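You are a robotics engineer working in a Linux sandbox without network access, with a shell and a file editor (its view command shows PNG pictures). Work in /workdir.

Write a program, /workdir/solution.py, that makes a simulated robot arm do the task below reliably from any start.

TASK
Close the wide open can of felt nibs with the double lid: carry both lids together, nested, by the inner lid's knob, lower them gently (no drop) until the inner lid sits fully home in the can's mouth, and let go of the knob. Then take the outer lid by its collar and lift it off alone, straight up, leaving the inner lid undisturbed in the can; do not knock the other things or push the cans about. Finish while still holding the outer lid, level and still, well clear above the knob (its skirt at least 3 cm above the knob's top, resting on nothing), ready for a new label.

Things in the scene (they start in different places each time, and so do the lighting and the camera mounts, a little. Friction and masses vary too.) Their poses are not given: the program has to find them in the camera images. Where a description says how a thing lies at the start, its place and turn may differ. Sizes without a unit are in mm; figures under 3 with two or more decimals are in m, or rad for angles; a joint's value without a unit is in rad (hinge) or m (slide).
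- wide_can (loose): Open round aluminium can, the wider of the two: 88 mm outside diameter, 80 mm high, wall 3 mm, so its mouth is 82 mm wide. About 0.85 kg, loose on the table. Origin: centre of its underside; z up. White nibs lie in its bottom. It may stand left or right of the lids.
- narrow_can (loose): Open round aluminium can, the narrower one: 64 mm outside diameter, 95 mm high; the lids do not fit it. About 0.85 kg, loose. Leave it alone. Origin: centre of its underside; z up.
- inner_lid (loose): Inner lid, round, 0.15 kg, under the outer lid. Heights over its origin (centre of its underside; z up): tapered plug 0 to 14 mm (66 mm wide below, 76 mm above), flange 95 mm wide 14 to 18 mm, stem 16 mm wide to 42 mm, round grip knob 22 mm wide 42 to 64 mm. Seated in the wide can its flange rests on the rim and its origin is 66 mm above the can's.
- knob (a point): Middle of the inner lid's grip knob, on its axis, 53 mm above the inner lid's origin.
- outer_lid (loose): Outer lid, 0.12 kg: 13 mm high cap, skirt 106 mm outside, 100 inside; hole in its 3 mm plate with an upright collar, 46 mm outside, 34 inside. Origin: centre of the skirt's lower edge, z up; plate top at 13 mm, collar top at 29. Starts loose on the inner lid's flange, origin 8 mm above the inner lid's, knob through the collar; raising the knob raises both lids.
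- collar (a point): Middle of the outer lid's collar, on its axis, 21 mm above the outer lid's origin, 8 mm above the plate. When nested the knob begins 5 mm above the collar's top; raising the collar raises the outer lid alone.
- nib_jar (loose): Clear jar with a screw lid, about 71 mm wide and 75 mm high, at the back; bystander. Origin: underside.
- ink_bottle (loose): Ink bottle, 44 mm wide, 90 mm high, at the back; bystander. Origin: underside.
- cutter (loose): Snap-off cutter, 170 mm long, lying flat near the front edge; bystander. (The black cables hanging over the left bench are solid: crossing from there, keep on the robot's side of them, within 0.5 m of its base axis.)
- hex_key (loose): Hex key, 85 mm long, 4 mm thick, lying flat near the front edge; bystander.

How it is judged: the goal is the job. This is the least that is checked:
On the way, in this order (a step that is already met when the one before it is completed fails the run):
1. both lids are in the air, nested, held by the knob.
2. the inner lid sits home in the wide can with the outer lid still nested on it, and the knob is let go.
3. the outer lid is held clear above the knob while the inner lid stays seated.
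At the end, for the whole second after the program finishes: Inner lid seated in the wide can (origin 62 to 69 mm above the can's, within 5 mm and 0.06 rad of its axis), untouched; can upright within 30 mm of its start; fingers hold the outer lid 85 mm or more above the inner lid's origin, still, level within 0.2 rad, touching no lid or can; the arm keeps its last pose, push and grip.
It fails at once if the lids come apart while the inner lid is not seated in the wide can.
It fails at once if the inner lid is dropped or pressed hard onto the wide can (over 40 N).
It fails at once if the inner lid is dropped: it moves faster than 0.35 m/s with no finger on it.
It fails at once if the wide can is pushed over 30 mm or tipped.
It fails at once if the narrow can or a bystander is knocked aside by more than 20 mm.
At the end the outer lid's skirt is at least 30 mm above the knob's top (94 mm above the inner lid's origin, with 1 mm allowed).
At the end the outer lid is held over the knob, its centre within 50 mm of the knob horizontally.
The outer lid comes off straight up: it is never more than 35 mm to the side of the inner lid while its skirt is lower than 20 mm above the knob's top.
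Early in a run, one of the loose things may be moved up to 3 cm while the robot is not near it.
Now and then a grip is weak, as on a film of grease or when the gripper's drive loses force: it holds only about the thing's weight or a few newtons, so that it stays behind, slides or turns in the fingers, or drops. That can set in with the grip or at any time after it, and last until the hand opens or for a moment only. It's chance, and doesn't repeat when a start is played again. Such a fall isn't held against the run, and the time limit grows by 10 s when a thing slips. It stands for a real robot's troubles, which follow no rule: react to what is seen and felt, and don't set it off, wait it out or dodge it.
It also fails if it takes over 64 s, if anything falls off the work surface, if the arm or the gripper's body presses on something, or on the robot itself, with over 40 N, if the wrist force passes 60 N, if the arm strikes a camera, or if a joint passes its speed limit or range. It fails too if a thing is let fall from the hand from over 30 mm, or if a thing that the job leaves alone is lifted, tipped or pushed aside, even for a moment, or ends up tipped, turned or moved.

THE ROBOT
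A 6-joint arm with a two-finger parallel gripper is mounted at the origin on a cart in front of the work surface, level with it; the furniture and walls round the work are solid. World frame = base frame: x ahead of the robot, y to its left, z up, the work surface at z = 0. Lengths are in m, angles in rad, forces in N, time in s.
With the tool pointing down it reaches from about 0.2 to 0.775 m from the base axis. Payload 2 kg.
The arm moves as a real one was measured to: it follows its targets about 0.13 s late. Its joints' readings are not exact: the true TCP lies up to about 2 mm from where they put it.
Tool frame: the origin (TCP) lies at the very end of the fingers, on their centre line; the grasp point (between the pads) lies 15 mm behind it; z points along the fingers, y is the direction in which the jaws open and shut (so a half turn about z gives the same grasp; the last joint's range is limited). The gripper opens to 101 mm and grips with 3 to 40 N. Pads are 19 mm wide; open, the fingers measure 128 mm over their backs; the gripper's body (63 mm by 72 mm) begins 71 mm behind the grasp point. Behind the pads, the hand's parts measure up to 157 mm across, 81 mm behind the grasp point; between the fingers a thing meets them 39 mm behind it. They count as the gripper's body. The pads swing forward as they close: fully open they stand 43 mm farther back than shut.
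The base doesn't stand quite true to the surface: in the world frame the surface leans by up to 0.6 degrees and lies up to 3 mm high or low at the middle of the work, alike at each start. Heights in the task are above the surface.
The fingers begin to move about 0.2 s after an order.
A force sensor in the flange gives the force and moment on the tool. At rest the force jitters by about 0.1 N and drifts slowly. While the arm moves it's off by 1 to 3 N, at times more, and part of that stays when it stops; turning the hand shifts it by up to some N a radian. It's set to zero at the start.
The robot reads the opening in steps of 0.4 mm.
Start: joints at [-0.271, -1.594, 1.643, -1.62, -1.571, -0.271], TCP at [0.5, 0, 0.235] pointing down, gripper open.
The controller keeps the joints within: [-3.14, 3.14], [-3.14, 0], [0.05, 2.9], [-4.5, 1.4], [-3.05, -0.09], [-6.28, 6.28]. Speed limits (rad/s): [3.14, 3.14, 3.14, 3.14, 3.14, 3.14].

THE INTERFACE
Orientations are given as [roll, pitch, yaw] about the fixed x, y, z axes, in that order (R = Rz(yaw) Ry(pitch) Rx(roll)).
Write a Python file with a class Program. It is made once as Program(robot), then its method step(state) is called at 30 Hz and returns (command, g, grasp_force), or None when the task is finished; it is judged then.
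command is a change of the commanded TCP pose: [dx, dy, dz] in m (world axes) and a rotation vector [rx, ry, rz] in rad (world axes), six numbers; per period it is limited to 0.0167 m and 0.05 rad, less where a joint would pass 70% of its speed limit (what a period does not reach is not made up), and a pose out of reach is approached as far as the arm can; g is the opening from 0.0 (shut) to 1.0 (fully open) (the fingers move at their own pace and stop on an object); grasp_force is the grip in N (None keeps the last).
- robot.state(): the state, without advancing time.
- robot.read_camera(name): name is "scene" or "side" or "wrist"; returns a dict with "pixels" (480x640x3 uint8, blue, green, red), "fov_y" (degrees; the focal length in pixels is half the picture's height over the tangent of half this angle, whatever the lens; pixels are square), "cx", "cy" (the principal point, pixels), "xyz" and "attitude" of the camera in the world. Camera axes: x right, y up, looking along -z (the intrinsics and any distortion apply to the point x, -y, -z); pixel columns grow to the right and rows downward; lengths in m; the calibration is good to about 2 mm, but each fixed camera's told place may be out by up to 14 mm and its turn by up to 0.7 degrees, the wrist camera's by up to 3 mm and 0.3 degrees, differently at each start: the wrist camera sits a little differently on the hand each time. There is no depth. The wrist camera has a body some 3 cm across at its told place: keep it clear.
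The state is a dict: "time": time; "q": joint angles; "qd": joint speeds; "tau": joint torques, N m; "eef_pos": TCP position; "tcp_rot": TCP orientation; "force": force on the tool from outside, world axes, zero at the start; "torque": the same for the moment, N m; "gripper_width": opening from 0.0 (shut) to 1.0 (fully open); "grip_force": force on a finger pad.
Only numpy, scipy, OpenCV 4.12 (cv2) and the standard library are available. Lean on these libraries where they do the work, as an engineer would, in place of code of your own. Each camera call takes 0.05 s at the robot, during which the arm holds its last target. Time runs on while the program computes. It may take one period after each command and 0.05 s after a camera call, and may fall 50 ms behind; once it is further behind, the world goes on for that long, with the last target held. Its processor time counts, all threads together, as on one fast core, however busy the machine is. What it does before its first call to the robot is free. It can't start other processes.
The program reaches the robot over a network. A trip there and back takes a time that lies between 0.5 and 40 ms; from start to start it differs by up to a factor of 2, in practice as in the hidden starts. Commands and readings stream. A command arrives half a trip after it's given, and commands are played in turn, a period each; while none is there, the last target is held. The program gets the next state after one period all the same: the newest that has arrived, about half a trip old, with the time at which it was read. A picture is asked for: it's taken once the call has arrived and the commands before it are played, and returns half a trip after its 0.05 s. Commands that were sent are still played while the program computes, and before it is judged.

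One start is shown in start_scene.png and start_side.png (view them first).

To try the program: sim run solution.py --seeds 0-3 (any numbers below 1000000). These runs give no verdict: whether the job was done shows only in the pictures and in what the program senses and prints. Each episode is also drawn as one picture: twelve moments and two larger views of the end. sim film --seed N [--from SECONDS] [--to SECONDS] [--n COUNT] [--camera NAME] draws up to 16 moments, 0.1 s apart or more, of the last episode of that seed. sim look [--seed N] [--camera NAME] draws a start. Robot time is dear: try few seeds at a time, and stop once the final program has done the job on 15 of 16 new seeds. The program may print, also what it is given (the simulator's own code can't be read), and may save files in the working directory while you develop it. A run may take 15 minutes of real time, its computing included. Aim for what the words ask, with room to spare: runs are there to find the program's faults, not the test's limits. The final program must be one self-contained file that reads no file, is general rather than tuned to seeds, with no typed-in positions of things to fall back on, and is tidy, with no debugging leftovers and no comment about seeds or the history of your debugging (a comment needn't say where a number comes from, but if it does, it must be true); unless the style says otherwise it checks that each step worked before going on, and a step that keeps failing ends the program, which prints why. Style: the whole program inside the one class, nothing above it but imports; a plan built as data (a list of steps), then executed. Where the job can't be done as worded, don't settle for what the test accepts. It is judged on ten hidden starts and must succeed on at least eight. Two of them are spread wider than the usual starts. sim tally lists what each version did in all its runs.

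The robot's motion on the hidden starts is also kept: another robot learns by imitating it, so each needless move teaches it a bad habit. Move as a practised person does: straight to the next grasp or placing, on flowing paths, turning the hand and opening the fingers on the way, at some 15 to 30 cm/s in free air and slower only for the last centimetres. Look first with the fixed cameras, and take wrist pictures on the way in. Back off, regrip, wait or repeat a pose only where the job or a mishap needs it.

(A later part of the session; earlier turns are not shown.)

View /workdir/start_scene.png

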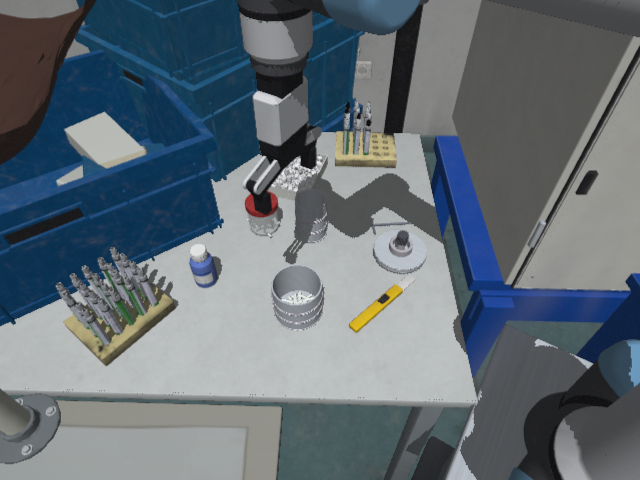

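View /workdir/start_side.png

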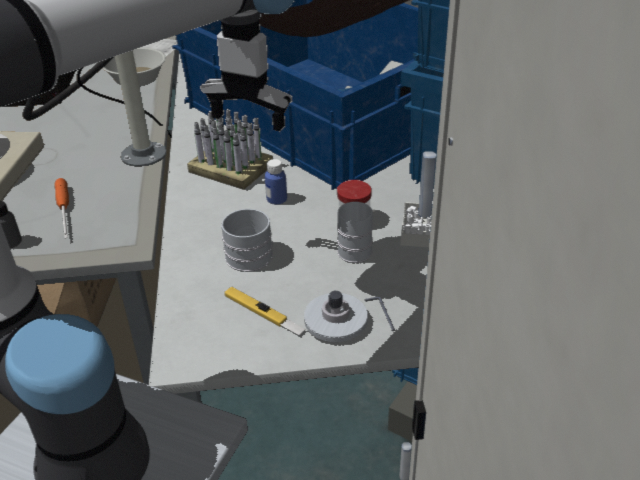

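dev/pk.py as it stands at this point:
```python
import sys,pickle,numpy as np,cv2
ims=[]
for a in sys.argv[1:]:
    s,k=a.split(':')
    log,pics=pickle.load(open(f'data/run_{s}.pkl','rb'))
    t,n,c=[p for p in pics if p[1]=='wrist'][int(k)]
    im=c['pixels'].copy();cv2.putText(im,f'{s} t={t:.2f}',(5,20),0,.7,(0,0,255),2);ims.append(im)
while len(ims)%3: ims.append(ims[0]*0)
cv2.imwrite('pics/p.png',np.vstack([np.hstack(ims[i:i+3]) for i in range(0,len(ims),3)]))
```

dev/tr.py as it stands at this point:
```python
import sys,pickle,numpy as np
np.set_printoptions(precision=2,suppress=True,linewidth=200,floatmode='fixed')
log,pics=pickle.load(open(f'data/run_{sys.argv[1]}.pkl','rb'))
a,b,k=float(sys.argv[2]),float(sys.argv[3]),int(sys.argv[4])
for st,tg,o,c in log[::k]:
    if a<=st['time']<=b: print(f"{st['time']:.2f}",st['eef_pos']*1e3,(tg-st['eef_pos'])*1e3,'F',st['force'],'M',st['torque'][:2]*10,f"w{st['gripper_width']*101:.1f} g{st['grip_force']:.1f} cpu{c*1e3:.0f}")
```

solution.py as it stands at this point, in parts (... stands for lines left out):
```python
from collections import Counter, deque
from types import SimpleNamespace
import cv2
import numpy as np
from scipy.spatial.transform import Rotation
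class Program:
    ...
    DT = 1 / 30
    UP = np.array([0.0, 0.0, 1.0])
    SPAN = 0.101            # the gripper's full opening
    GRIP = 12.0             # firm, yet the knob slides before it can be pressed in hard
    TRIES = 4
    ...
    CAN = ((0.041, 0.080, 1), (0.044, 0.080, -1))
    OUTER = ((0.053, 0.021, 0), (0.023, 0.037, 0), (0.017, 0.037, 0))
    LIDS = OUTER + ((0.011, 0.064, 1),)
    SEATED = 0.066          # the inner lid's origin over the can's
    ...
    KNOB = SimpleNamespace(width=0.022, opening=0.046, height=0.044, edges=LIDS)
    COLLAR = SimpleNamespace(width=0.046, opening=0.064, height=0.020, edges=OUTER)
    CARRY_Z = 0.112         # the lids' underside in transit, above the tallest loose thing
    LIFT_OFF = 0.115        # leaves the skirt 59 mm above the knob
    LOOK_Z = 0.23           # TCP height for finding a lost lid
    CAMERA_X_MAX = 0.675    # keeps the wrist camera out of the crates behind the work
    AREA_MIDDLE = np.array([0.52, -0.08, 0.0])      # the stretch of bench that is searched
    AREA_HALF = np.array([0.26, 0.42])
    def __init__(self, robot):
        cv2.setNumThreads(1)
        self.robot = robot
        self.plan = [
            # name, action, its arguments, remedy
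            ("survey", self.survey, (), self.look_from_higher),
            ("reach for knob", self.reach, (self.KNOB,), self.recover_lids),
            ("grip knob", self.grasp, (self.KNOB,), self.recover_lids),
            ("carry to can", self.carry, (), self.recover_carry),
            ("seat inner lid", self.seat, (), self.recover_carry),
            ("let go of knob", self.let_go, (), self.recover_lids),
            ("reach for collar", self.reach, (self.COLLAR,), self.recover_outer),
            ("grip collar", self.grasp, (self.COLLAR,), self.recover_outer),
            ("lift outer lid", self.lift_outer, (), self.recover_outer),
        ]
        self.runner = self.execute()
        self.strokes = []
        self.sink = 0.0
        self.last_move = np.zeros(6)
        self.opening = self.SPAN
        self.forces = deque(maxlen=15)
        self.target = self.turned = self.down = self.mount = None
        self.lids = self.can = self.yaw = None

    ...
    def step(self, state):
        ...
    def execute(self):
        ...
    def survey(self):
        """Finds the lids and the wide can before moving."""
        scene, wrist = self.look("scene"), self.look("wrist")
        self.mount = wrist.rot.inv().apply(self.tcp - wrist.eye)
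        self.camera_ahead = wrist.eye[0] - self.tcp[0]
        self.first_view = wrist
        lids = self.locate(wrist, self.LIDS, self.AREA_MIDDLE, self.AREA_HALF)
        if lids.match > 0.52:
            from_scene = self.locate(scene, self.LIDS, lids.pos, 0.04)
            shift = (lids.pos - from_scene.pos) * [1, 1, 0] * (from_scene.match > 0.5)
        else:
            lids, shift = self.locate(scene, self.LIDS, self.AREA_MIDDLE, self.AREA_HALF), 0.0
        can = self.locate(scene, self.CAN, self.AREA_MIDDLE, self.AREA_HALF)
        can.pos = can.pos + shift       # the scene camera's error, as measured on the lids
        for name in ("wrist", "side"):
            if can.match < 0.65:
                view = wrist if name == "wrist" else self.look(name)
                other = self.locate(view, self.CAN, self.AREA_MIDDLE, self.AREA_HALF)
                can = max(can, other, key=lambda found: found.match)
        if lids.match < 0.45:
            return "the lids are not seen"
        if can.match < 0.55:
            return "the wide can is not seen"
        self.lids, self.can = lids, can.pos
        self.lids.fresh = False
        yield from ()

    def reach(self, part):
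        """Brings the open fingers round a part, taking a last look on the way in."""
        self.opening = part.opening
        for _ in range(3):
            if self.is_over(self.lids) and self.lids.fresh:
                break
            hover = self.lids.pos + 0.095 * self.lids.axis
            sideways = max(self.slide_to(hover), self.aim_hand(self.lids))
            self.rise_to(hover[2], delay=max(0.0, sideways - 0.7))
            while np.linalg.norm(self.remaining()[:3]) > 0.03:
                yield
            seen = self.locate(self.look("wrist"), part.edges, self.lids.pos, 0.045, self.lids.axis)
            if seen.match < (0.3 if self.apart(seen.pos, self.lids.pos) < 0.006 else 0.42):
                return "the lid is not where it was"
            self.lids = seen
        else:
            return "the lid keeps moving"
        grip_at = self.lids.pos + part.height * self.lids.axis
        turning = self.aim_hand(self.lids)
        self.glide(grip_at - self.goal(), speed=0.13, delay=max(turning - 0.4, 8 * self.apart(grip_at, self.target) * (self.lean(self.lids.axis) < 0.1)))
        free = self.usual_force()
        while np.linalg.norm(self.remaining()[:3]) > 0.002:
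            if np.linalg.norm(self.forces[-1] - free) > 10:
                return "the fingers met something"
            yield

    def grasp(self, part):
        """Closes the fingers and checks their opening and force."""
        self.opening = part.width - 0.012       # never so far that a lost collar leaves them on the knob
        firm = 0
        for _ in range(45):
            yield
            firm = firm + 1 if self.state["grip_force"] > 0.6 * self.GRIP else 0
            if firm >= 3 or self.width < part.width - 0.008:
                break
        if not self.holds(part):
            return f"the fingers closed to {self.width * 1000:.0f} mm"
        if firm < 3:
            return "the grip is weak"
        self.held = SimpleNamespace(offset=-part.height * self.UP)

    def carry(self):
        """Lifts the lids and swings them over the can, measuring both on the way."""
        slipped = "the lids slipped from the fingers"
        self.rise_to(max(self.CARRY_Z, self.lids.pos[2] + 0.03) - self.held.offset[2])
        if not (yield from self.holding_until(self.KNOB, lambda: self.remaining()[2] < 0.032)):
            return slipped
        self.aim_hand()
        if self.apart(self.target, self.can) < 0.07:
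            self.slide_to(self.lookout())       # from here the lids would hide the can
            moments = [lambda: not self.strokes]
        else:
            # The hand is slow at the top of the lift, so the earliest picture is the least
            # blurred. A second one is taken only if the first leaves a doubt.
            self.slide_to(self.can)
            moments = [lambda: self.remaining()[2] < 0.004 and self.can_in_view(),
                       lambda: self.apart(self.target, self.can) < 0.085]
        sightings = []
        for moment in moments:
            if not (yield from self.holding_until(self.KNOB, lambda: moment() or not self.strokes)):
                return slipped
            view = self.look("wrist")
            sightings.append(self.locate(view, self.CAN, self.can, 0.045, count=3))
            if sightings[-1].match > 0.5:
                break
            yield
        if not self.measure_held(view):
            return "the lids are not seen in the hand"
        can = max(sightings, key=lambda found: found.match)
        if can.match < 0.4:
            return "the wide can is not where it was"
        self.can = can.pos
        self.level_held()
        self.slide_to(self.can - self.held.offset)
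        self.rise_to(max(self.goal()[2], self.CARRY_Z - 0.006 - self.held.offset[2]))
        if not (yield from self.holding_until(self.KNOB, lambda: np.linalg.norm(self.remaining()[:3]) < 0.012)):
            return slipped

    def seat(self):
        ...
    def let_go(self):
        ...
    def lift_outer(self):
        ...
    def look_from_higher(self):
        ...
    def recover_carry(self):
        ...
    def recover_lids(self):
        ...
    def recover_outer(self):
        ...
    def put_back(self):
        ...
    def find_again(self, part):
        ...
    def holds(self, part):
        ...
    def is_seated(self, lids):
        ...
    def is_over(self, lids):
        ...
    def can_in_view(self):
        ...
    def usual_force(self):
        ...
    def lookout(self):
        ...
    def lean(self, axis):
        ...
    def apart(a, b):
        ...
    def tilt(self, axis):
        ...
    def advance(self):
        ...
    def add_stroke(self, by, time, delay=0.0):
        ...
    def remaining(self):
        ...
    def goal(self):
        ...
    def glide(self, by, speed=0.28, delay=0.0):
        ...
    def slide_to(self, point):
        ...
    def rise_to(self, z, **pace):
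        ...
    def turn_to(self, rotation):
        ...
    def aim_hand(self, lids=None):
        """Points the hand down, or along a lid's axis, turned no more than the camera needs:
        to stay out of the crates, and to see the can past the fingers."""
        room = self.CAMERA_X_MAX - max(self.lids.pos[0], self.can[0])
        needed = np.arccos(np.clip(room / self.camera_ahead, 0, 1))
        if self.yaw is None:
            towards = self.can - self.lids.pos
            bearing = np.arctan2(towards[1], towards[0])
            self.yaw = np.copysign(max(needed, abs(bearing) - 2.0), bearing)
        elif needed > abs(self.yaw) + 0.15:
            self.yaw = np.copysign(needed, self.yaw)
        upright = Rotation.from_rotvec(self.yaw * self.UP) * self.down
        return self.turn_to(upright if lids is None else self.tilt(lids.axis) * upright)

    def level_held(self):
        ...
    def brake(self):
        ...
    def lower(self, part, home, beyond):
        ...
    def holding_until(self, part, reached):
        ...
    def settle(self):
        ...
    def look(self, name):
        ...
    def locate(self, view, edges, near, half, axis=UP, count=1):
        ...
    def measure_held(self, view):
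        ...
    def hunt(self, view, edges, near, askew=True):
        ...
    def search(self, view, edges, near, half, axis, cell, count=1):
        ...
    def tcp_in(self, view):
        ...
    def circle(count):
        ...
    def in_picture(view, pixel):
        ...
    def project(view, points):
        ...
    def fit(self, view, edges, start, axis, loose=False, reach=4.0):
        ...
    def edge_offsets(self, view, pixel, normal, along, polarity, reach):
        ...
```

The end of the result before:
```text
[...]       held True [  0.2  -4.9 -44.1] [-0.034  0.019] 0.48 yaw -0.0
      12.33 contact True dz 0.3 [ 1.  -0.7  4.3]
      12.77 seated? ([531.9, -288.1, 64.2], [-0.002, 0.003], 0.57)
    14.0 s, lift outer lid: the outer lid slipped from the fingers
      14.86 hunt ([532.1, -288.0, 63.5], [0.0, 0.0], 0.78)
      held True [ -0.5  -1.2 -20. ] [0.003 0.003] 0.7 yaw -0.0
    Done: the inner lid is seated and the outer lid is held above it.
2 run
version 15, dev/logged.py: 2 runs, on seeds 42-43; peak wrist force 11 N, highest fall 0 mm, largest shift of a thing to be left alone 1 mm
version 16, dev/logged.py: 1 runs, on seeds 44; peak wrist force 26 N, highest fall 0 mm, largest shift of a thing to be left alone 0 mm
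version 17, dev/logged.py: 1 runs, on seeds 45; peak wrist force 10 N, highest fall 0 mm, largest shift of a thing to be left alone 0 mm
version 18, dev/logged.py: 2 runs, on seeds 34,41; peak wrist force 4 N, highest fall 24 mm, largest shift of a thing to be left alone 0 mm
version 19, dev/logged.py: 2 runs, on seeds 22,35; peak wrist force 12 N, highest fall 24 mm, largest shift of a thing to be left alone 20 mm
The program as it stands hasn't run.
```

```bash
cd /workdir; python3 dev/pk.py 34:-1 41:-1 35:4 35:5 35:6 35:7; sim film --seed 35 --from 6.8 --to 11.3 --n 16;  python3 dev/tr.py 35 6.9 11 3
```

View /workdir/pics/p.png

```text
picture: /workdir/pics/part_3_35.png
6.94 [ 494.74 -276.71  155.81] [ -0.21 -33.78   0.19] F [-0.05  0.02 -2.74] M [-0.71  0.25] w21.4 g11.6 cpu0
7.04 [ 494.68 -295.66  155.90] [ -0.20 -26.70   0.10] F [-0.55 -0.56  0.41] M [-0.53 -0.01] w25.3 g0.0 cpu0
7.14 [ 494.60 -310.75  155.98] [ -0.13 -16.28   0.02] F [-0.27 -0.43  0.03] M [-0.39  0.17] w25.3 g0.0 cpu0
7.24 [ 494.66 -321.14  156.18] [-0.20 -5.89 -0.18] F [-0.65  6.76  9.24] M [23.95  2.71] w25.7 g4.5 cpu0
7.34 [ 494.71 -325.53  156.36] [-0.24 -1.50 -0.36] F [0.13 3.22 3.16] M [9.58 0.52] w15.0 g1.7 cpu0
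7.44 [ 494.48 -326.75  156.05] [-0.01 -0.28 -0.05] F [ 0.12 -0.04 -0.26] M [-0.16  0.06] w9.9 g0.0 cpu0
7.54 [ 494.46 -326.97  155.99] [ 0.00 -0.06  0.01] F [ 0.14 -0.02 -0.26] M [ 0.03 -0.04] w9.9 g0.0 cpu0
7.64 [ 494.46 -327.02  155.99] [ 0.01 -0.01  0.01] F [ 0.30  0.25 -0.21] M [ 0.06 -0.02] w11.9 g0.0 cpu0
7.74 [ 494.45 -327.03  155.98] [ 0.02 -0.01  0.02] F [0.17 0.25 0.04] M [0.13 0.03] w24.5 g0.0 cpu0
7.84 [ 494.45 -327.02  156.00] [ 0.01 -0.01  0.00] F [-0.00  0.35 -0.00] M [0.11 0.08] w37.2 g0.0 cpu0
8.04 [ 494.46 -327.03  156.02] [0.01 0.00 2.45] F [ 0.23  0.27 -0.27] M [0.10 0.05] w45.9 g0.0 cpu0
8.14 [ 494.39 -326.97  156.26] [ 0.07 -0.06 13.37] F [-0.07  0.19 -0.76] M [0.06 0.06] w45.9 g0.0 cpu0
8.24 [ 494.31 -326.88  160.69] [ 0.15 -0.15 25.50] F [-0.33  0.23 -1.26] M [0.18 0.26] w45.9 g0.0 cpu0
8.34 [ 494.36 -326.94  172.08] [ 0.10 -0.09 32.17] F [-0.99  0.01 -1.37] M [0.08 0.21] w45.9 g0.0 cpu0
8.44 [ 494.49 -327.08  188.21] [-0.03  0.04 31.62] F [-0.83 -0.06 -0.28] M [-0.02  0.17] w45.9 g0.0 cpu0
8.54 [ 494.60 -327.18  205.42] [-0.14  0.15 23.58] F [-0.49  0.48 -0.20] M [0.06 0.27] w45.9 g0.0 cpu0
8.64 [ 494.65 -327.23  219.80] [-0.19  0.20 10.20] F [-0.44  0.09  0.02] M [0.15 0.24] w45.9 g0.0 cpu0
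8.74 [ 494.66 -327.22  227.64] [-0.19  0.19  2.36] F [0.10 0.11 0.45] M [0.11 0.17] w45.9 g0.0 cpu0
9.00 [ 494.48 -327.06  229.97] [ 0.25 -2.30 -2.42] F [ 0.04  0.02 -0.08] M [0.04 0.09] w45.9 g0.0 cpu0
9.10 [ 494.53 -327.17  229.70] [  1.27 -11.30 -12.98] F [-0.07  1.41  0.43] M [1.71 0.21] w45.9 g0.0 cpu0
9.20 [ 495.22 -330.77  225.72] [  1.74 -17.72 -24.51] F [-0.54  1.63  0.49] M [1.65 0.34] w45.9 g0.0 cpu0
9.39 [ 496.83 -347.71  201.92] [  0.54  -4.62 -18.24] F [-0.12 -3.09 -2.12] M [-7.66 -1.10] w45.9 g0.0 cpu0
9.49 [ 497.18 -351.12  194.41] [ -0.22   0.86 -30.22] F [-0.12 -2.28  0.81] M [-4.99 -0.70] w45.9 g0.0 cpu0
9.59 [ 497.35 -351.93  180.44] [ -1.01   4.74 -31.21] F [-0.27 -2.20 -0.19] M [-5.44 -0.82] w45.9 g0.0 cpu0
9.69 [ 496.91 -349.85  163.01] [ -1.23   5.96 -26.15] F [ 0.04 -1.55 -1.84] M [-5.45 -0.80] w45.9 g0.0 cpu0
9.79 [ 496.27 -346.86  148.54] [ -1.15   5.76 -22.12] F [ 0.65 -1.55 -1.24] M [-5.28 -0.83] w45.9 g0.0 cpu0
9.89 [ 495.65 -343.72  136.24] [ -0.84   4.14 -15.49] F [-0.31 -1.12 -0.64] M [-5.19 -0.77] w45.9 g0.0 cpu0
9.99 [ 495.08 -341.08  126.60] [-0.28  1.60 -6.21] F [ 0.24 -1.24 -1.42] M [-5.13 -0.67] w45.9 g0.0 cpu0
10.09 [ 494.78 -339.76  121.80] [ 0.02  0.27 -1.41] F [ 0.05 -1.63 -1.04] M [-5.10 -0.57] w45.9 g0.0 cpu0
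10.19 [ 494.78 -339.52  120.67] [ 0.02  0.03 -0.27] F [ 0.29 -1.77 -0.74] M [-5.17 -0.80] w40.0 g0.0 cpu0
10.29 [ 494.79 -339.55  120.49] [ 0.00  0.06 -0.09] F [ 0.12 -2.11 -0.45] M [-5.93 -0.81] w27.3 g0.1 cpu0
10.39 [ 494.83 -339.62  120.49] [-0.03  0.13 -0.10] F [ 0.06 -2.39  0.25] M [-6.62 -0.71] w21.0 g13.6 cpu0
10.49 [ 494.82 -339.64  120.50] [-0.02  0.15  4.94] F [ 0.19 -2.42  0.37] M [-6.60 -0.71] w21.0 g13.6 cpu0
10.59 [ 494.69 -339.44  121.37] [-1.77  5.10 15.44] F [ 0.33 -1.78 -4.03] M [-7.36 -0.95] w21.0 g13.3 cpu0
10.69 [ 494.15 -338.65  127.08] [-6.14 17.82 21.72] F [-0.29 -3.65 -4.65] M [-10.23  -1.35] w21.0 g13.0 cpu0
10.79 [ 491.80 -332.32  137.49] [-10.69  30.43  18.23] F [ 0.34 -2.99 -3.27] M [-8.34 -1.14] w21.0 g12.4 cpu0
10.89 [ 487.10 -318.24  148.42] [-13.80  37.80   7.58] F [-0.15 -0.85 -1.69] M [-3.69 -0.53] w21.0 g12.4 cpu0
10.99 [ 480.45 -298.78  154.50] [-14.81  39.38   1.50] F [ 0.24 -0.09 -1.79] M [-0.10 -0.04] w21.0 g12.4 cpu0
```

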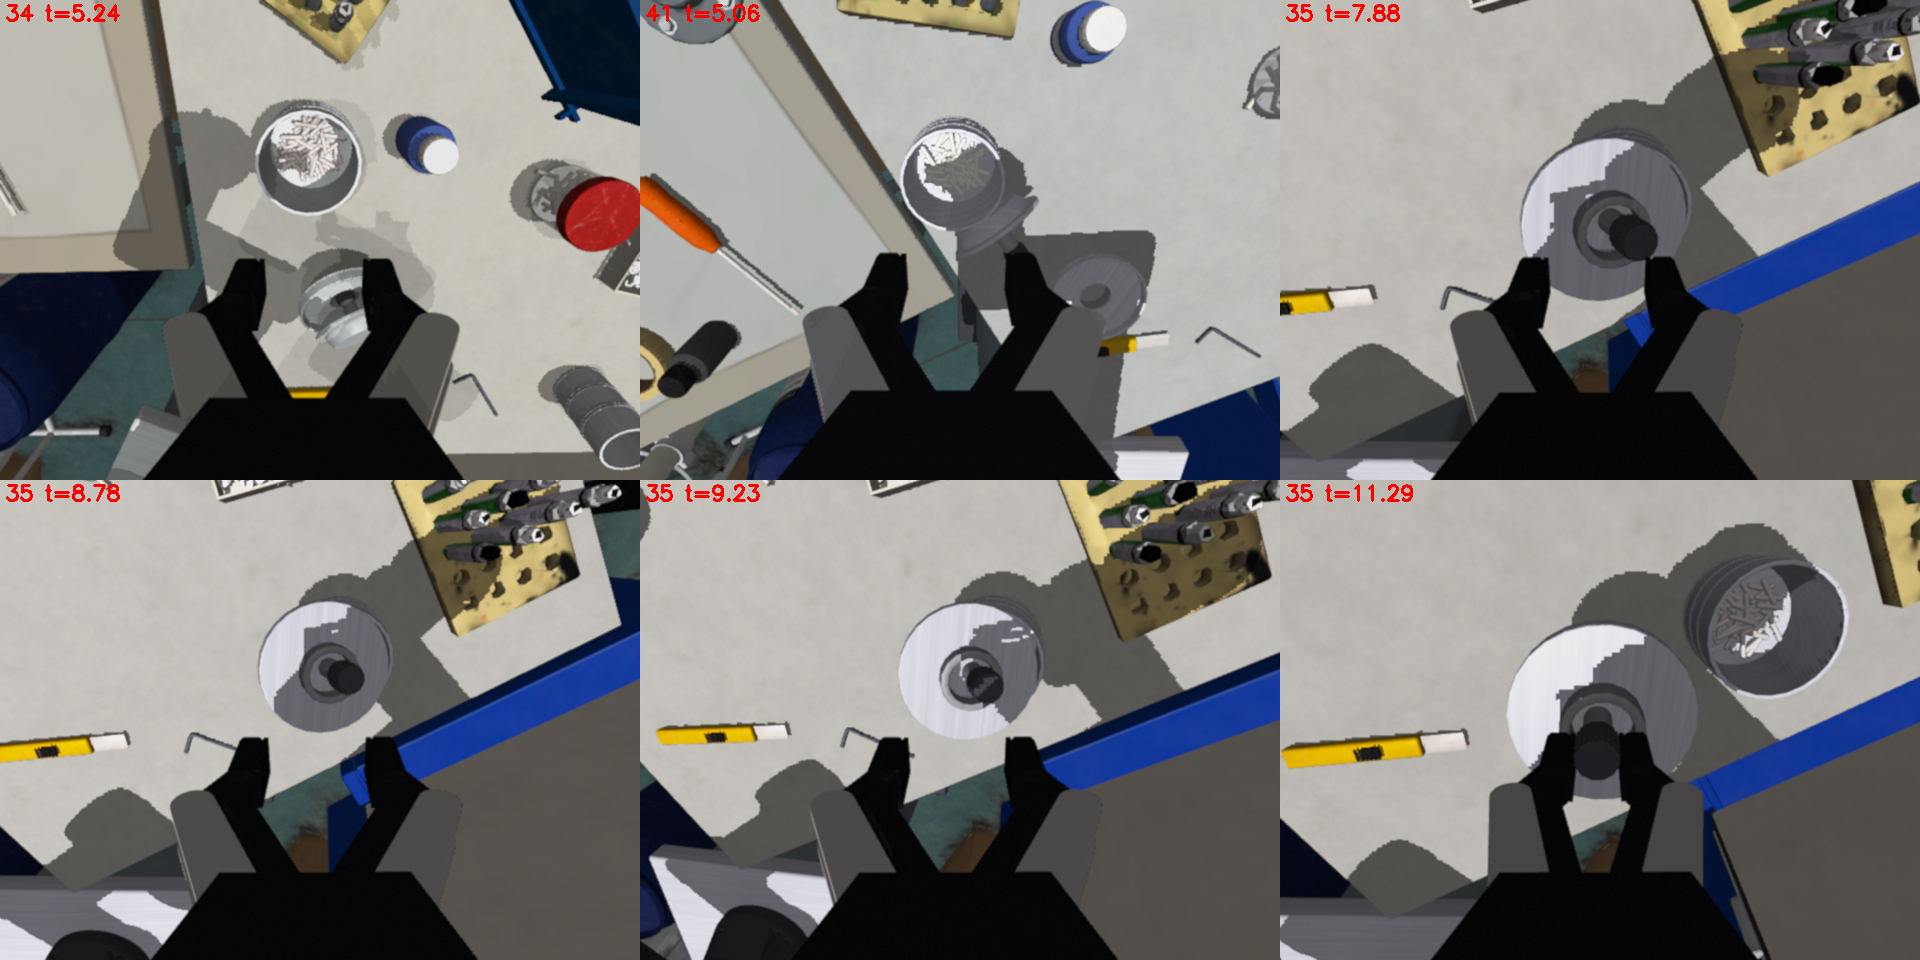

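```bash
cd /workdir; python3 - <<'E'
s=open('solution.py').read()
def rep(a,b):
    global s
    assert s.count(a)==1,(s.count(a),a); s=s.replace(a,b)
rep("TRIES = 4","TRIES = 5")
rep("""        if not (yield from self.holding_until(self.KNOB, lambda: self.remaining()[2] < 0.032)):
""","""        rounding = 0.28 * self.remaining()[2]   # the part of the lift that blends into the swing
        if not (yield from self.holding_until(self.KNOB, lambda: self.remaining()[2] <= rounding)):
""")
rep("""        elif needed > abs(self.yaw) + 0.15:
""","""        elif self.camera_ahead * np.cos(self.yaw) > room + 0.008:
""")
rep("""            lids, shift = self.locate(scene, self.LIDS, self.AREA_MIDDLE, self.AREA_HALF), 0.0
""","""            lids, shift = self.locate(scene, self.LIDS, self.AREA_MIDDLE, self.AREA_HALF), 0.0
            lids.pos[2] = 0.0
""")
rep("""        self.lids, self.can = lids, can.pos
""","""        self.lids, self.can = lids, np.r_[can.pos[:2], lids.pos[2]]
""")
rep("""        self.glide(grip_at - self.goal(), speed=0.13, delay=max(turning - 0.4, 8 * self.apart(grip_at, self.target) * (self.lean(self.lids.axis) < 0.1)))
""","""        centring = 8 * np.linalg.norm(np.cross(grip_at - self.target, self.lids.axis))
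        self.glide(grip_at - self.goal(), speed=0.13, delay=max(turning - 0.4, centring))
""")
rep("""        self.target = self.turned = self.down = self.mount = None
        self.lids = self.can = self.yaw = None
""","""        self.state = self.tcp = self.width = None
        self.target = self.turned = self.down = None    # commanded place and turn; the turn at the start
        self.mount = self.camera_ahead = self.first_view = self.yaw = None
        self.lids = self.can = self.held = self.seated_at = None
""")
rep("""        self.opening = part.width - 0.012       # never so far that a lost collar leaves them on the knob
""","""        self.opening = part.width - 0.012   # not shut: off a lost collar they must miss the knob
""")
open('solution.py','w').write(s)
E
cat solution.py; awk 'length>120' solution.py
```

```text
from collections import Counter, deque
from types import SimpleNamespace

import cv2
import numpy as np
from scipy.spatial.transform import Rotation


class Program:
    """Seats the double lid in the wide can, then lifts the outer lid off alone.

    Things are found by matching their circular edges in the pictures. Motion is a sum of
    smooth, overlapping strokes, so a correction blends into the move that is under way.
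    Every step of the plan is a generator that yields once per period and returns None if it
    worked, or else the reason why not; its remedy then names the step to go on from.
    """

    DT = 1 / 30
    UP = np.array([0.0, 0.0, 1.0])
    SPAN = 0.101            # the gripper's full opening
    GRIP = 12.0             # firm, yet the knob slides before it can be pressed in hard
    TRIES = 5

    # Edges as (radius, height, +1 if brighter outside, -1 if brighter inside, 0 if either).
    # The lids' heights are over the inner lid's origin, as when nested.
    CAN = ((0.041, 0.080, 1), (0.044, 0.080, -1))
    OUTER = ((0.053, 0.021, 0), (0.023, 0.037, 0), (0.017, 0.037, 0))
    LIDS = OUTER + ((0.011, 0.064, 1),)
    SEATED = 0.066          # the inner lid's origin over the can's

    # Grasps: the part's width, the opening on the way in, the TCP over the inner lid's origin.
    KNOB = SimpleNamespace(width=0.022, opening=0.046, height=0.044, edges=LIDS)
    COLLAR = SimpleNamespace(width=0.046, opening=0.064, height=0.020, edges=OUTER)

    CARRY_Z = 0.112         # the lids' underside in transit, above the tallest loose thing
    LIFT_OFF = 0.115        # leaves the skirt 59 mm above the knob
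    LOOK_Z = 0.23           # TCP height for finding a lost lid
    CAMERA_X_MAX = 0.675    # keeps the wrist camera out of the crates behind the work
    AREA_MIDDLE = np.array([0.52, -0.08, 0.0])      # the stretch of bench that is searched
    AREA_HALF = np.array([0.26, 0.42])

    def __init__(self, robot):
        cv2.setNumThreads(1)
        self.robot = robot
        self.plan = [
            # name, action, its arguments, remedy
            ("survey", self.survey, (), self.look_from_higher),
            ("reach for knob", self.reach, (self.KNOB,), self.recover_lids),
            ("grip knob", self.grasp, (self.KNOB,), self.recover_lids),
            ("carry to can", self.carry, (), self.recover_carry),
            ("seat inner lid", self.seat, (), self.recover_carry),
            ("let go of knob", self.let_go, (), self.recover_lids),
            ("reach for collar", self.reach, (self.COLLAR,), self.recover_outer),
            ("grip collar", self.grasp, (self.COLLAR,), self.recover_outer),
            ("lift outer lid", self.lift_outer, (), self.recover_outer),
        ]
        self.runner = self.execute()
        self.strokes = []
        self.sink = 0.0
        self.last_move = np.zeros(6)
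        self.opening = self.SPAN
        self.forces = deque(maxlen=15)
        self.state = self.tcp = self.width = None
        self.target = self.turned = self.down = None    # commanded place and turn; the turn at the start
        self.mount = self.camera_ahead = self.first_view = self.yaw = None
        self.lids = self.can = self.held = self.seated_at = None

    # ------------------------------------------------------------------ execution

    def step(self, state):
        self.state = state
        self.tcp = np.array(state["eef_pos"])
        self.width = state["gripper_width"] * self.SPAN
        self.forces.append(np.array(state["force"]))
        if self.target is None:
            self.target = self.tcp.copy()
            self.turned = self.down = Rotation.from_euler("xyz", state["tcp_rot"])
        try:
            next(self.runner)
        except StopIteration:
            return None
        return self.advance(), self.opening / self.SPAN, self.GRIP

    def execute(self):
        names = [entry[0] for entry in self.plan]
        failures = Counter()
        index = 0
        while index < len(self.plan):
            name, action, arguments, remedy = self.plan[index]
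            fault = yield from action(*arguments)
            if fault is None:
                index += 1
                continue
            failures[name] += 1
            print(f"{self.state['time']:.1f} s, {name}: {fault}")
            self.brake()
            if failures[name] >= self.TRIES:
                print(f"Giving up: '{name}' failed {self.TRIES} times.")
                yield from self.settle()
                return
            resume = yield from remedy()
            if resume is None:
                print("Giving up: no lid is seen lying so that it can be gripped.")
                return
            index = names.index(resume)
        print("Done: the inner lid is seated and the outer lid is held above it.")

    # ------------------------------------------------------------------ steps

    def survey(self):
        """Finds the lids and the wide can before moving."""
        scene, wrist = self.look("scene"), self.look("wrist")
        self.mount = wrist.rot.inv().apply(self.tcp - wrist.eye)
        self.camera_ahead = wrist.eye[0] - self.tcp[0]
        self.first_view = wrist
        lids = self.locate(wrist, self.LIDS, self.AREA_MIDDLE, self.AREA_HALF)
        if lids.match > 0.52:
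            from_scene = self.locate(scene, self.LIDS, lids.pos, 0.04)
            shift = (lids.pos - from_scene.pos) * [1, 1, 0] * (from_scene.match > 0.5)
        else:
            lids, shift = self.locate(scene, self.LIDS, self.AREA_MIDDLE, self.AREA_HALF), 0.0
            lids.pos[2] = 0.0
        can = self.locate(scene, self.CAN, self.AREA_MIDDLE, self.AREA_HALF)
        can.pos = can.pos + shift       # the scene camera's error, as measured on the lids
        for name in ("wrist", "side"):
            if can.match < 0.65:
                view = wrist if name == "wrist" else self.look(name)
                other = self.locate(view, self.CAN, self.AREA_MIDDLE, self.AREA_HALF)
                can = max(can, other, key=lambda found: found.match)
        if lids.match < 0.45:
            return "the lids are not seen"
        if can.match < 0.55:
            return "the wide can is not seen"
        self.lids, self.can = lids, np.r_[can.pos[:2], lids.pos[2]]
        self.lids.fresh = False
        yield from ()

    def reach(self, part):
        """Brings the open fingers round a part, taking a last look on the way in."""
        self.opening = part.opening
        for _ in range(3):
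            if self.is_over(self.lids) and self.lids.fresh:
                break
            hover = self.lids.pos + 0.095 * self.lids.axis
            sideways = max(self.slide_to(hover), self.aim_hand(self.lids))
            self.rise_to(hover[2], delay=max(0.0, sideways - 0.7))
            while np.linalg.norm(self.remaining()[:3]) > 0.03:
                yield
            seen = self.locate(self.look("wrist"), part.edges, self.lids.pos, 0.045, self.lids.axis)
            if seen.match < (0.3 if self.apart(seen.pos, self.lids.pos) < 0.006 else 0.42):
                return "the lid is not where it was"
            self.lids = seen
        else:
            return "the lid keeps moving"
        grip_at = self.lids.pos + part.height * self.lids.axis
        turning = self.aim_hand(self.lids)
        centring = 8 * np.linalg.norm(np.cross(grip_at - self.target, self.lids.axis))
        self.glide(grip_at - self.goal(), speed=0.13, delay=max(turning - 0.4, centring))
        free = self.usual_force()
        while np.linalg.norm(self.remaining()[:3]) > 0.002:
            if np.linalg.norm(self.forces[-1] - free) > 10:
                return "the fingers met something"
            yield

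    def grasp(self, part):
        """Closes the fingers and checks their opening and force."""
        self.opening = part.width - 0.012   # not shut: off a lost collar they must miss the knob
        firm = 0
        for _ in range(45):
            yield
            firm = firm + 1 if self.state["grip_force"] > 0.6 * self.GRIP else 0
            if firm >= 3 or self.width < part.width - 0.008:
                break
        if not self.holds(part):
            return f"the fingers closed to {self.width * 1000:.0f} mm"
        if firm < 3:
            return "the grip is weak"
        self.held = SimpleNamespace(offset=-part.height * self.UP)

    def carry(self):
        """Lifts the lids and swings them over the can, measuring both on the way."""
        slipped = "the lids slipped from the fingers"
        self.rise_to(max(self.CARRY_Z, self.lids.pos[2] + 0.03) - self.held.offset[2])
        rounding = 0.28 * self.remaining()[2]   # the part of the lift that blends into the swing
        if not (yield from self.holding_until(self.KNOB, lambda: self.remaining()[2] <= rounding)):
            return slipped
        self.aim_hand()
        if self.apart(self.target, self.can) < 0.07:
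            self.slide_to(self.lookout())       # from here the lids would hide the can
            moments = [lambda: not self.strokes]
        else:
            # The hand is slow at the top of the lift, so the earliest picture is the least
            # blurred. A second one is taken only if the first leaves a doubt.
            self.slide_to(self.can)
            moments = [lambda: self.remaining()[2] < 0.004 and self.can_in_view(),
                       lambda: self.apart(self.target, self.can) < 0.085]
        sightings = []
        for moment in moments:
            if not (yield from self.holding_until(self.KNOB, lambda: moment() or not self.strokes)):
                return slipped
            view = self.look("wrist")
            sightings.append(self.locate(view, self.CAN, self.can, 0.045, count=3))
            if sightings[-1].match > 0.5:
                break
            yield
        if not self.measure_held(view):
            return "the lids are not seen in the hand"
        can = max(sightings, key=lambda found: found.match)
        if can.match < 0.4:
            return "the wide can is not where it was"
        self.can = can.pos
        self.level_held()
        self.slide_to(self.can - self.held.offset)
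        self.rise_to(max(self.goal()[2], self.CARRY_Z - 0.006 - self.held.offset[2]))
        if not (yield from self.holding_until(self.KNOB, lambda: np.linalg.norm(self.remaining()[:3]) < 0.012)):
            return slipped

    def seat(self):
        """Lowers the lids until the rim takes their weight; looks if that is not where expected."""
        home = self.can[2] + self.SEATED - self.held.offset[2]
        touched = yield from self.lower(self.KNOB, home, beyond=0.005)
        if not self.holds(self.KNOB):
            return "the lids slipped from the fingers"
        if touched and abs(self.tcp[2] - home) < 0.0035:
            return None
        yield from self.settle()
        lids = self.measure_held(self.look("wrist"))
        if lids is None or not self.is_seated(lids):
            return "the lid did not go home"

    def let_go(self):
        """Opens to the collar's width and checks that the lids sit in the can."""
        self.opening = self.COLLAR.opening
        for _ in range(45):
            yield
            if self.width > 0.042:
                break
        else:
            return "the fingers did not open"
        view = self.look("wrist")
        (_, pos), = self.search(view, self.LIDS, self.can + self.SEATED * self.UP, 0.015, self.UP, 0.0015)
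        self.lids = self.fit(view, self.OUTER, pos, self.UP, loose=True)
        if not self.is_seated(self.lids):
            return "the lid is not seated"
        self.lids.axis = self.UP
        self.seated_at = self.lids.pos

    def lift_outer(self):
        """Lifts the outer lid straight up and checks that it hangs level in a firm grip."""
        free = self.usual_force()
        top = self.seated_at[2] + self.LIFT_OFF + self.COLLAR.height
        self.rise_to(top, speed=0.22)
        while self.strokes:
            if not self.holds(self.COLLAR):
                return "the outer lid slipped from the fingers"
            if free[2] - self.forces[-1][2] > 12:
                return "the outer lid is caught"
            yield
        if self.apart(self.target, self.seated_at) > 0.015 or self.lean(self.lids.axis) > 0.05:
            self.aim_hand()                     # it had fallen askew or aside
            self.slide_to(self.seated_at)
        yield from self.settle()
        if not (self.holds(self.COLLAR) and self.measure_held(self.look("wrist"))):
            return "the outer lid is not in the hand"
        if self.held.offset[2] < -self.COLLAR.height - 0.005 or self.lean(self.held.axis) > 0.12:
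            return "the outer lid has shifted in the fingers"
        yield
        if not self.holds(self.COLLAR) or self.state["grip_force"] < 0.5 * self.GRIP:
            return "the grip on the collar has gone weak"

    # ------------------------------------------------------------------ remedies

    def look_from_higher(self):
        self.rise_to(self.goal()[2] + 0.04)
        yield from self.settle()
        return "survey"

    def recover_carry(self):
        """Tries the can again if the lids are still in the hand, else fetches them."""
        yield from self.settle()
        if self.holds(self.KNOB):
            view = self.look("wrist")
            found = None if self.measure_held(view) else self.hunt(view, self.LIDS, self.tcp)
            if found is None or np.linalg.norm(found.pos + self.KNOB.height * found.axis - self.tcp) < 0.025:
                return "carry to can"
        return (yield from self.recover_lids())

    def recover_lids(self):
        if not (yield from self.find_again(self.KNOB)):
            return None
        return "let go of knob" if self.is_seated(self.lids) else "reach for knob"

    def recover_outer(self):
        """Sets the outer lid back if it is still held, then finds it for a new grip."""
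        yield from self.settle()
        if self.holds(self.COLLAR) and self.tcp[2] > self.lids.pos[2] + self.COLLAR.height + 0.004:
            yield from self.put_back()
        if not (yield from self.find_again(self.COLLAR)):
            return None
        return "reach for collar"

    def put_back(self):
        self.measure_held(self.look("wrist"))
        self.level_held()
        self.slide_to(self.seated_at - self.held.offset)
        yield from self.settle()
        yield from self.lower(self.COLLAR, self.seated_at[2] - self.held.offset[2], beyond=0.002)

    def find_again(self, part):
        """Opens the hand and finds the lid: under the fingers, else from higher up."""
        self.opening = max(part.opening, self.width + 0.01)
        for _ in range(40):
            yield
            if self.width > self.opening - 0.004 and not self.strokes:
                break
        found = self.hunt(self.look("wrist"), part.edges, self.tcp, askew=False)
        if found is None or not self.is_over(found):
            self.rise_to(self.LOOK_Z)
< truncated lines 319-343 >
...ted(self, lids):
        return (lids.match > 0.33 and self.lean(lids.axis) < 0.08 and self.apart(lids.pos, self.can) < 0.012
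                and abs(lids.pos[2] - self.can[2] - self.SEATED) < 0.0055)

    def is_over(self, lids):
        """Whether the hand is headed for the lid's axis, so that it can go straight in."""
        return np.linalg.norm(np.cross(self.goal() - lids.pos, lids.axis)) < 0.007

    def can_in_view(self):
        """Whether nearly all of the can's rim would be inside a wrist picture taken now."""
        radius, height, _ = self.CAN[1]
        tcp = self.tcp + 0.3 * (self.target - self.tcp)
        rim = self.can + height * self.UP + radius * self.circle(24)
        then = self.first_view
        as_then = (then.hand * self.turned.inv()).apply(rim - tcp) + self.tcp_in(then)
        return self.in_picture(then, self.project(then, as_then)).mean() > 0.85

    def usual_force(self):
        return np.median(self.forces, axis=0)

    def lookout(self):
        """A place beside the can from which the wrist camera sees its whole rim."""
        places = self.can + Rotation.from_rotvec(self.yaw * self.UP).apply([[-0.04, 0.10, 0], [-0.04, -0.10, 0]])
        return min(places, key=lambda place: self.apart(place, self.AREA_MIDDLE))

    def lean(self, axis):
        return np.arccos(np.clip(axis @ self.UP, -1, 1))

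    @staticmethod
    def apart(a, b):
        return np.linalg.norm((a - b)[:2])

    def tilt(self, axis):
        """The least rotation that takes the vertical to the axis."""
        return Rotation.from_rotvec(np.cross(self.UP, axis) / np.sinc(self.lean(axis) / np.pi))

    # ------------------------------------------------------------------ motion

    def advance(self):
        """One period's command: every stroke's next share, plus the lowering speed."""
        move = np.array([0, 0, -self.sink * self.DT, 0, 0, 0])
        for stroke in self.strokes:
            stroke.phase += self.DT / stroke.time
            u = np.clip(stroke.phase, 0, 1)
            share = u * u * (3 - 2 * u)
            move += (share - stroke.done) * stroke.by
            stroke.done = share
        self.strokes = [stroke for stroke in self.strokes if stroke.phase < 1]
        self.target = self.target + move[:3]
        self.turned = Rotation.from_rotvec(move[3:]) * self.turned
        self.last_move = move
        return move

    def add_stroke(self, by, time, delay=0.0):
        self.strokes.append(SimpleNamespace(by=by, time=time, phase=-delay / time, done=0.0))
        return time

    def remaining(self):
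        return sum(((1 - stroke.done) * stroke.by for stroke in self.strokes), np.zeros(6))

    def goal(self):
        return self.target + self.remaining()[:3]

    def glide(self, by, speed=0.28, delay=0.0):
        length = np.linalg.norm(by)
        time = max(1.5 * length / speed, np.sqrt(6 * length / 1.2), 0.1)
        return self.add_stroke(np.r_[by, 0, 0, 0], time, delay)

    def slide_to(self, point):
        return self.glide((point - self.goal()) * [1, 1, 0])

    def rise_to(self, z, **pace):
        return self.glide((z - self.goal()[2]) * self.UP, **pace)

    def turn_to(self, rotation):
        by = (rotation * self.turned.inv()).as_rotvec() - self.remaining()[3:]
        angle = np.linalg.norm(by)
        if angle < 0.01:
            return 0.0
        return self.add_stroke(np.r_[0, 0, 0, by], max(1.5 * angle / 1.3, 0.35))

    def aim_hand(self, lids=None):
        """Points the hand down, or along a lid's axis, turned no more than the camera needs:
        to stay out of the crates, and to see the can past the fingers."""
        room = self.CAMERA_X_MAX - max(self.lids.pos[0], self.can[0])
        needed = np.arccos(np.clip(room / self.camera_ahead, 0, 1))
        if self.yaw is None:
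            towards = self.can - self.lids.pos
            bearing = np.arctan2(towards[1], towards[0])
            self.yaw = np.copysign(max(needed, abs(bearing) - 2.0), bearing)
        elif self.camera_ahead * np.cos(self.yaw) > room + 0.008:
            self.yaw = np.copysign(needed, self.yaw)
        upright = Rotation.from_rotvec(self.yaw * self.UP) * self.down
        return self.turn_to(upright if lids is None else self.tilt(lids.axis) * upright)

    def level_held(self):
        """Tips the hand to level a lid that has turned in the fingers."""
        if self.lean(self.held.axis) > 0.07:
            fix = self.tilt(self.held.axis).inv()
            self.turn_to(fix * self.held.hand)
            self.held.offset = fix.apply(self.held.offset)

    def brake(self):
        """Ends the motion in a short run-out. A descent stops at once, with its lag taken back."""
        velocity = self.last_move / self.DT
        velocity[2] = max(velocity[2], 0.0)
        self.sink = 0.0
        self.strokes = [SimpleNamespace(by=velocity * 0.2, time=0.3, phase=0.5, done=0.5)]
        self.add_stroke(np.r_[np.clip(self.tcp[2] - self.target[2], 0, 0.02) * self.UP, 0, 0, 0], 2 * self.DT)

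    def lower(self, part, home, beyond):
        """Lowers a held lid, ever more slowly towards the TCP height 'home'. Stops on
        meeting something (True), on losing the lid, or 'beyond' under that height."""
        touched = False
        while not touched and self.holds(part) and self.tcp[2] > home - beyond:
            # Slow from 20 mm up: a lid that has slid in the fingers touches down that early.
            speed = np.interp(self.target[2] - home, [0.003, 0.008, 0.020, 0.034], [0.010, 0.028, 0.032, 0.10])
            self.sink = min(self.sink + 0.02, speed)
            yield
            touched = self.forces[-1][2] - self.usual_force()[2] > 3.5
        self.brake()
        return touched

    def holding_until(self, part, reached):
        """Lets the motion run until a condition is met; False if the part is lost first."""
        while self.holds(part) and not reached():
            yield
        return self.holds(part)

    def settle(self):
        for _ in range(150):
            if not self.strokes and np.linalg.norm(self.tcp - self.target) < 0.001:
                return
            yield

    # ------------------------------------------------------------------ vision

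    def look(self, name):
        shot = self.robot.read_camera(name)
        focal = shot["pixels"].shape[0] / 2 / np.tan(np.radians(shot["fov_y"]) / 2)
        lens = np.array([[focal, 0, shot["cx"]], [0, focal, shot["cy"]], [0, 0, 1]])
        rot, eye = Rotation.from_euler("xyz", shot["attitude"]), np.array(shot["xyz"])
        world_to_camera = np.diag([1, -1, -1]) @ rot.as_matrix().T
        grey = cv2.cvtColor(shot["pixels"], cv2.COLOR_BGR2GRAY).astype(np.float32)
        return SimpleNamespace(matrix=lens @ world_to_camera @ np.c_[np.eye(3), -eye],
                               eye=eye, rot=rot, grey=grey, hand=self.turned)

    def locate(self, view, edges, near, half, axis=UP, count=1):
        """Finds a thing of known height and lean within +-half of a place."""
        cell = 0.002 if np.max(half) > 0.1 else 0.0015
        fits = [self.fit(view, edges, pos, axis) for _, pos in self.search(view, edges, near, half, axis, cell, count)]
        return max(fits, key=lambda found: found.match)

    def measure_held(self, view):
        """Measures where the outer lid hangs from the TCP; returns its pose, or None."""
        tcp = self.tcp_in(view)
        best = None
        for slid in (0.0, 0.007, 0.014):
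            near = tcp + self.held.offset - slid * self.UP
            (_, pos), = self.search(view, self.OUTER, near, 0.009, self.UP, 0.0015)
            found = self.fit(view, self.OUTER, pos, self.UP, loose=True)
            best = found if best is None or found.match > best.match else best
            if best.match > 0.36:
                break
        if best.match < 0.28:
            return None
        self.held = SimpleNamespace(offset=best.pos - tcp, axis=best.axis, hand=view.hand)
        return best

    def hunt(self, view, edges, near, askew=True):
        """Finds a lid of unknown height and lean round a place; None if there is none."""
        axes = [self.UP]
        for ring in (1, 2, 3) if askew else ():
            axes += list(np.sin(0.22 * ring) * self.circle(6 * ring) + np.cos(0.22 * ring) * self.UP)
        fits = []
        for group in filter(None, (axes[:1], axes[1:])):
            guesses = [(score, pos, axis) for axis in group for z in np.arange(-0.014, 0.13, 0.014)
                       for score, pos in self.search(view, edges, np.r_[near[:2], z], 0.15, axis, 0.003)
                       if -0.012 < pos[2] < 0.13]
            for _, pos, axis in sorted(guesses, key=lambda guess: -guess[0])[:6]:
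                fits += [self.fit(view, edges, pos, axis, loose=True, reach=reach) for reach in (3.0, 6.0)]
            best = max(fits, key=lambda found: found.match)
            if best.match > 0.6:
                break
        if self.lean(best.axis) < 0.06:
            best.axis = self.UP
        return best if best.match > 0.48 and best.pos[2] > -0.011 else None

    def search(self, view, edges, near, half, axis, cell, count=1):
        """Coarse matching: warps the picture onto each edge's plane and correlates the
        directions of its gradients with a ring's. Returns the best (score, position) pairs."""
        frame = self.tilt(axis).as_matrix()
        pad = int(max(edge[0] for edge in edges) / cell) + 3
        middle = np.ceil(np.ones(2) * half / cell).astype(int)
        corner = near - frame[:, :2] @ (middle + pad) * cell
        score = 0.0
        for height in {edge[1] for edge in edges}:
            plane = np.vstack([np.c_[frame[:, :2] * cell, corner + height * axis], [0, 0, 1]])
            flat = cv2.warpPerspective(view.grey, view.matrix @ plane, tuple(2 * (middle + pad) + 1),
                                       flags=cv2.INTER_LINEAR | cv2.WARP_INVERSE_MAP,
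                                       borderMode=cv2.BORDER_REPLICATE)
            flat = cv2.log(flat + 20)
            gx, gy = cv2.Scharr(flat, -1, 1, 0, scale=1 / 32), cv2.Scharr(flat, -1, 0, 1, scale=1 / 32)
            power = gx * gx + gy * gy + 0.015 ** 2
            radii = [edge[0] / cell for edge in edges if edge[1] == height]
            k = int(max(radii)) + 2
            y, x = np.mgrid[-k:k + 1, -k:k + 1]
            bands = [np.clip(1.2 - abs(np.hypot(x, y) - radius), 0, 1) for radius in radii]
            ring, twice = sum(band / band.sum() for band in bands), 2 * np.arctan2(y, x)
            score = (score + cv2.filter2D((gx * gx - gy * gy) / power, -1, ring * np.cos(twice))
                     + cv2.filter2D(2 * gx * gy / power, -1, ring * np.sin(twice)))
        score = score[pad:-pad, pad:-pad].copy()
        peaks = []
        for _ in range(count):
            _, value, _, at = cv2.minMaxLoc(score)
            peaks.append((value, near + frame[:, :2] @ (np.array(at) - middle) * cell))
            cv2.circle(score, at, int(0.008 / cell), -1.0, cv2.FILLED)
        return peaks

    def tcp_in(self, view):
        """Where the TCP was when a wrist picture was taken."""
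        return view.eye + view.rot.apply(self.mount)

    @staticmethod
    def circle(count):
        around = np.linspace(0, 2 * np.pi, count, endpoint=False)
        return np.c_[np.cos(around), np.sin(around), np.zeros(count)]

    @staticmethod
    def in_picture(view, pixel):
        return np.all((pixel > 4) & (pixel < np.array(view.grey.shape[::-1]) - 5), axis=1)

    @staticmethod
    def project(view, points):
        scaled = points @ view.matrix[:, :3].T + view.matrix[:, 3]
        return scaled[:, :2] / scaled[:, 2:]

    def fit(self, view, edges, start, axis, loose=False, reach=4.0):
        """Fine matching: robust least squares on the edges found across the projected circles.
        Height and lean are free if loose. 'match' is the share of the circles that is confirmed."""
        radial = np.tile(self.circle(60), (len(edges), 1))
        radius, height, polarity = np.repeat(np.array(edges), 60, axis=0).T[:, :, None]
        stiffness = np.array([0.02, 0.02] + ([0.01, 0.1, 0.1] if loose else [0.004, 1e-4, 1e-4])) ** -2
        frame = self.tilt(axis)
        change = np.zeros(5)
        for reach in (reach, 3.0, 2.0, 1.5, 1.5):
            rot = Rotation.from_rotvec(np.r_[change[3:], 0]) * frame
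            arms = rot.apply(radial * radius + height * self.UP)
            points = start + change[:3] + arms
            pixel = self.project(view, points)
            along = self.project(view, points + 1e-4 * rot.apply(np.cross(self.UP, radial))) - pixel
            along /= np.linalg.norm(along, axis=1, keepdims=True)
            normal = along[:, ::-1] * [-1, 1]
            offset, strength = self.edge_offsets(view, pixel, normal, along, polarity, reach)
            shifts = list(np.eye(3)) + [np.cross(about, arms) for about in np.eye(3)[:2]]
            jacobian = np.stack([((self.project(view, points + 1e-4 * shift) - pixel) * normal).sum(1) / 1e-4
                                 for shift in shifts], axis=1)
            update = np.zeros(5)
            for _ in range(4):
                weight = strength / (1 + ((offset - jacobian @ update) / (reach / 3)) ** 2)
                update = np.linalg.solve(jacobian.T @ (weight[:, None] * jacobian) + np.diag(stiffness),
                                         jacobian.T @ (weight * offset) - stiffness * change)
            change += update
        confirmed = (strength > 0) & (abs(offset - jacobian @ update) < 1.0)
        return SimpleNamespace(pos=start + change[:3], match=confirmed.mean(), fresh=True,
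                               axis=Rotation.from_rotvec(np.r_[change[3:], 0]).apply(axis))

    def edge_offsets(self, view, pixel, normal, along, polarity, reach):
        """For each pixel: how far along its normal the edge lies, and a weight (0 if none)."""
        steps = np.arange(-reach - 1, reach + 1.01, 0.5)
        line = pixel[:, None] + steps[:, None] * normal[:, None]
        left, middle, right = (cv2.remap(view.grey, (line + side * along[:, None]).astype(np.float32), None,
                                         cv2.INTER_CUBIC, borderMode=cv2.BORDER_REPLICATE) for side in (-1.5, 0, 1.5))
        profile = (left + middle + right) / 3
        slope = profile[:, 2:] - profile[:, :-2]
        slope = np.where(polarity == 0, abs(slope), slope * polarity)
        before, at, after = slope[:, :-2], slope[:, 1:-1], slope[:, 2:]
        crosswise = abs(right - left)[:, 2:-2] / 3
        peak = (at >= before) & (at > after) & (at > 2) & (crosswise < 0.5 * at)
        best = np.arange(len(pixel)), np.argmax(peak * at * np.exp(-(steps[2:-2] / reach) ** 2), axis=1)
        bend = np.maximum(2 * at[best] - before[best] - after[best], 1e-3)
        offset = steps[2:-2][best[1]] + 0.25 * (after[best] - before[best]) / bend
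        usable = peak[best] & self.in_picture(view, pixel)
        return offset * usable, np.clip(at[best] / 8, 0, 1) * usable
```

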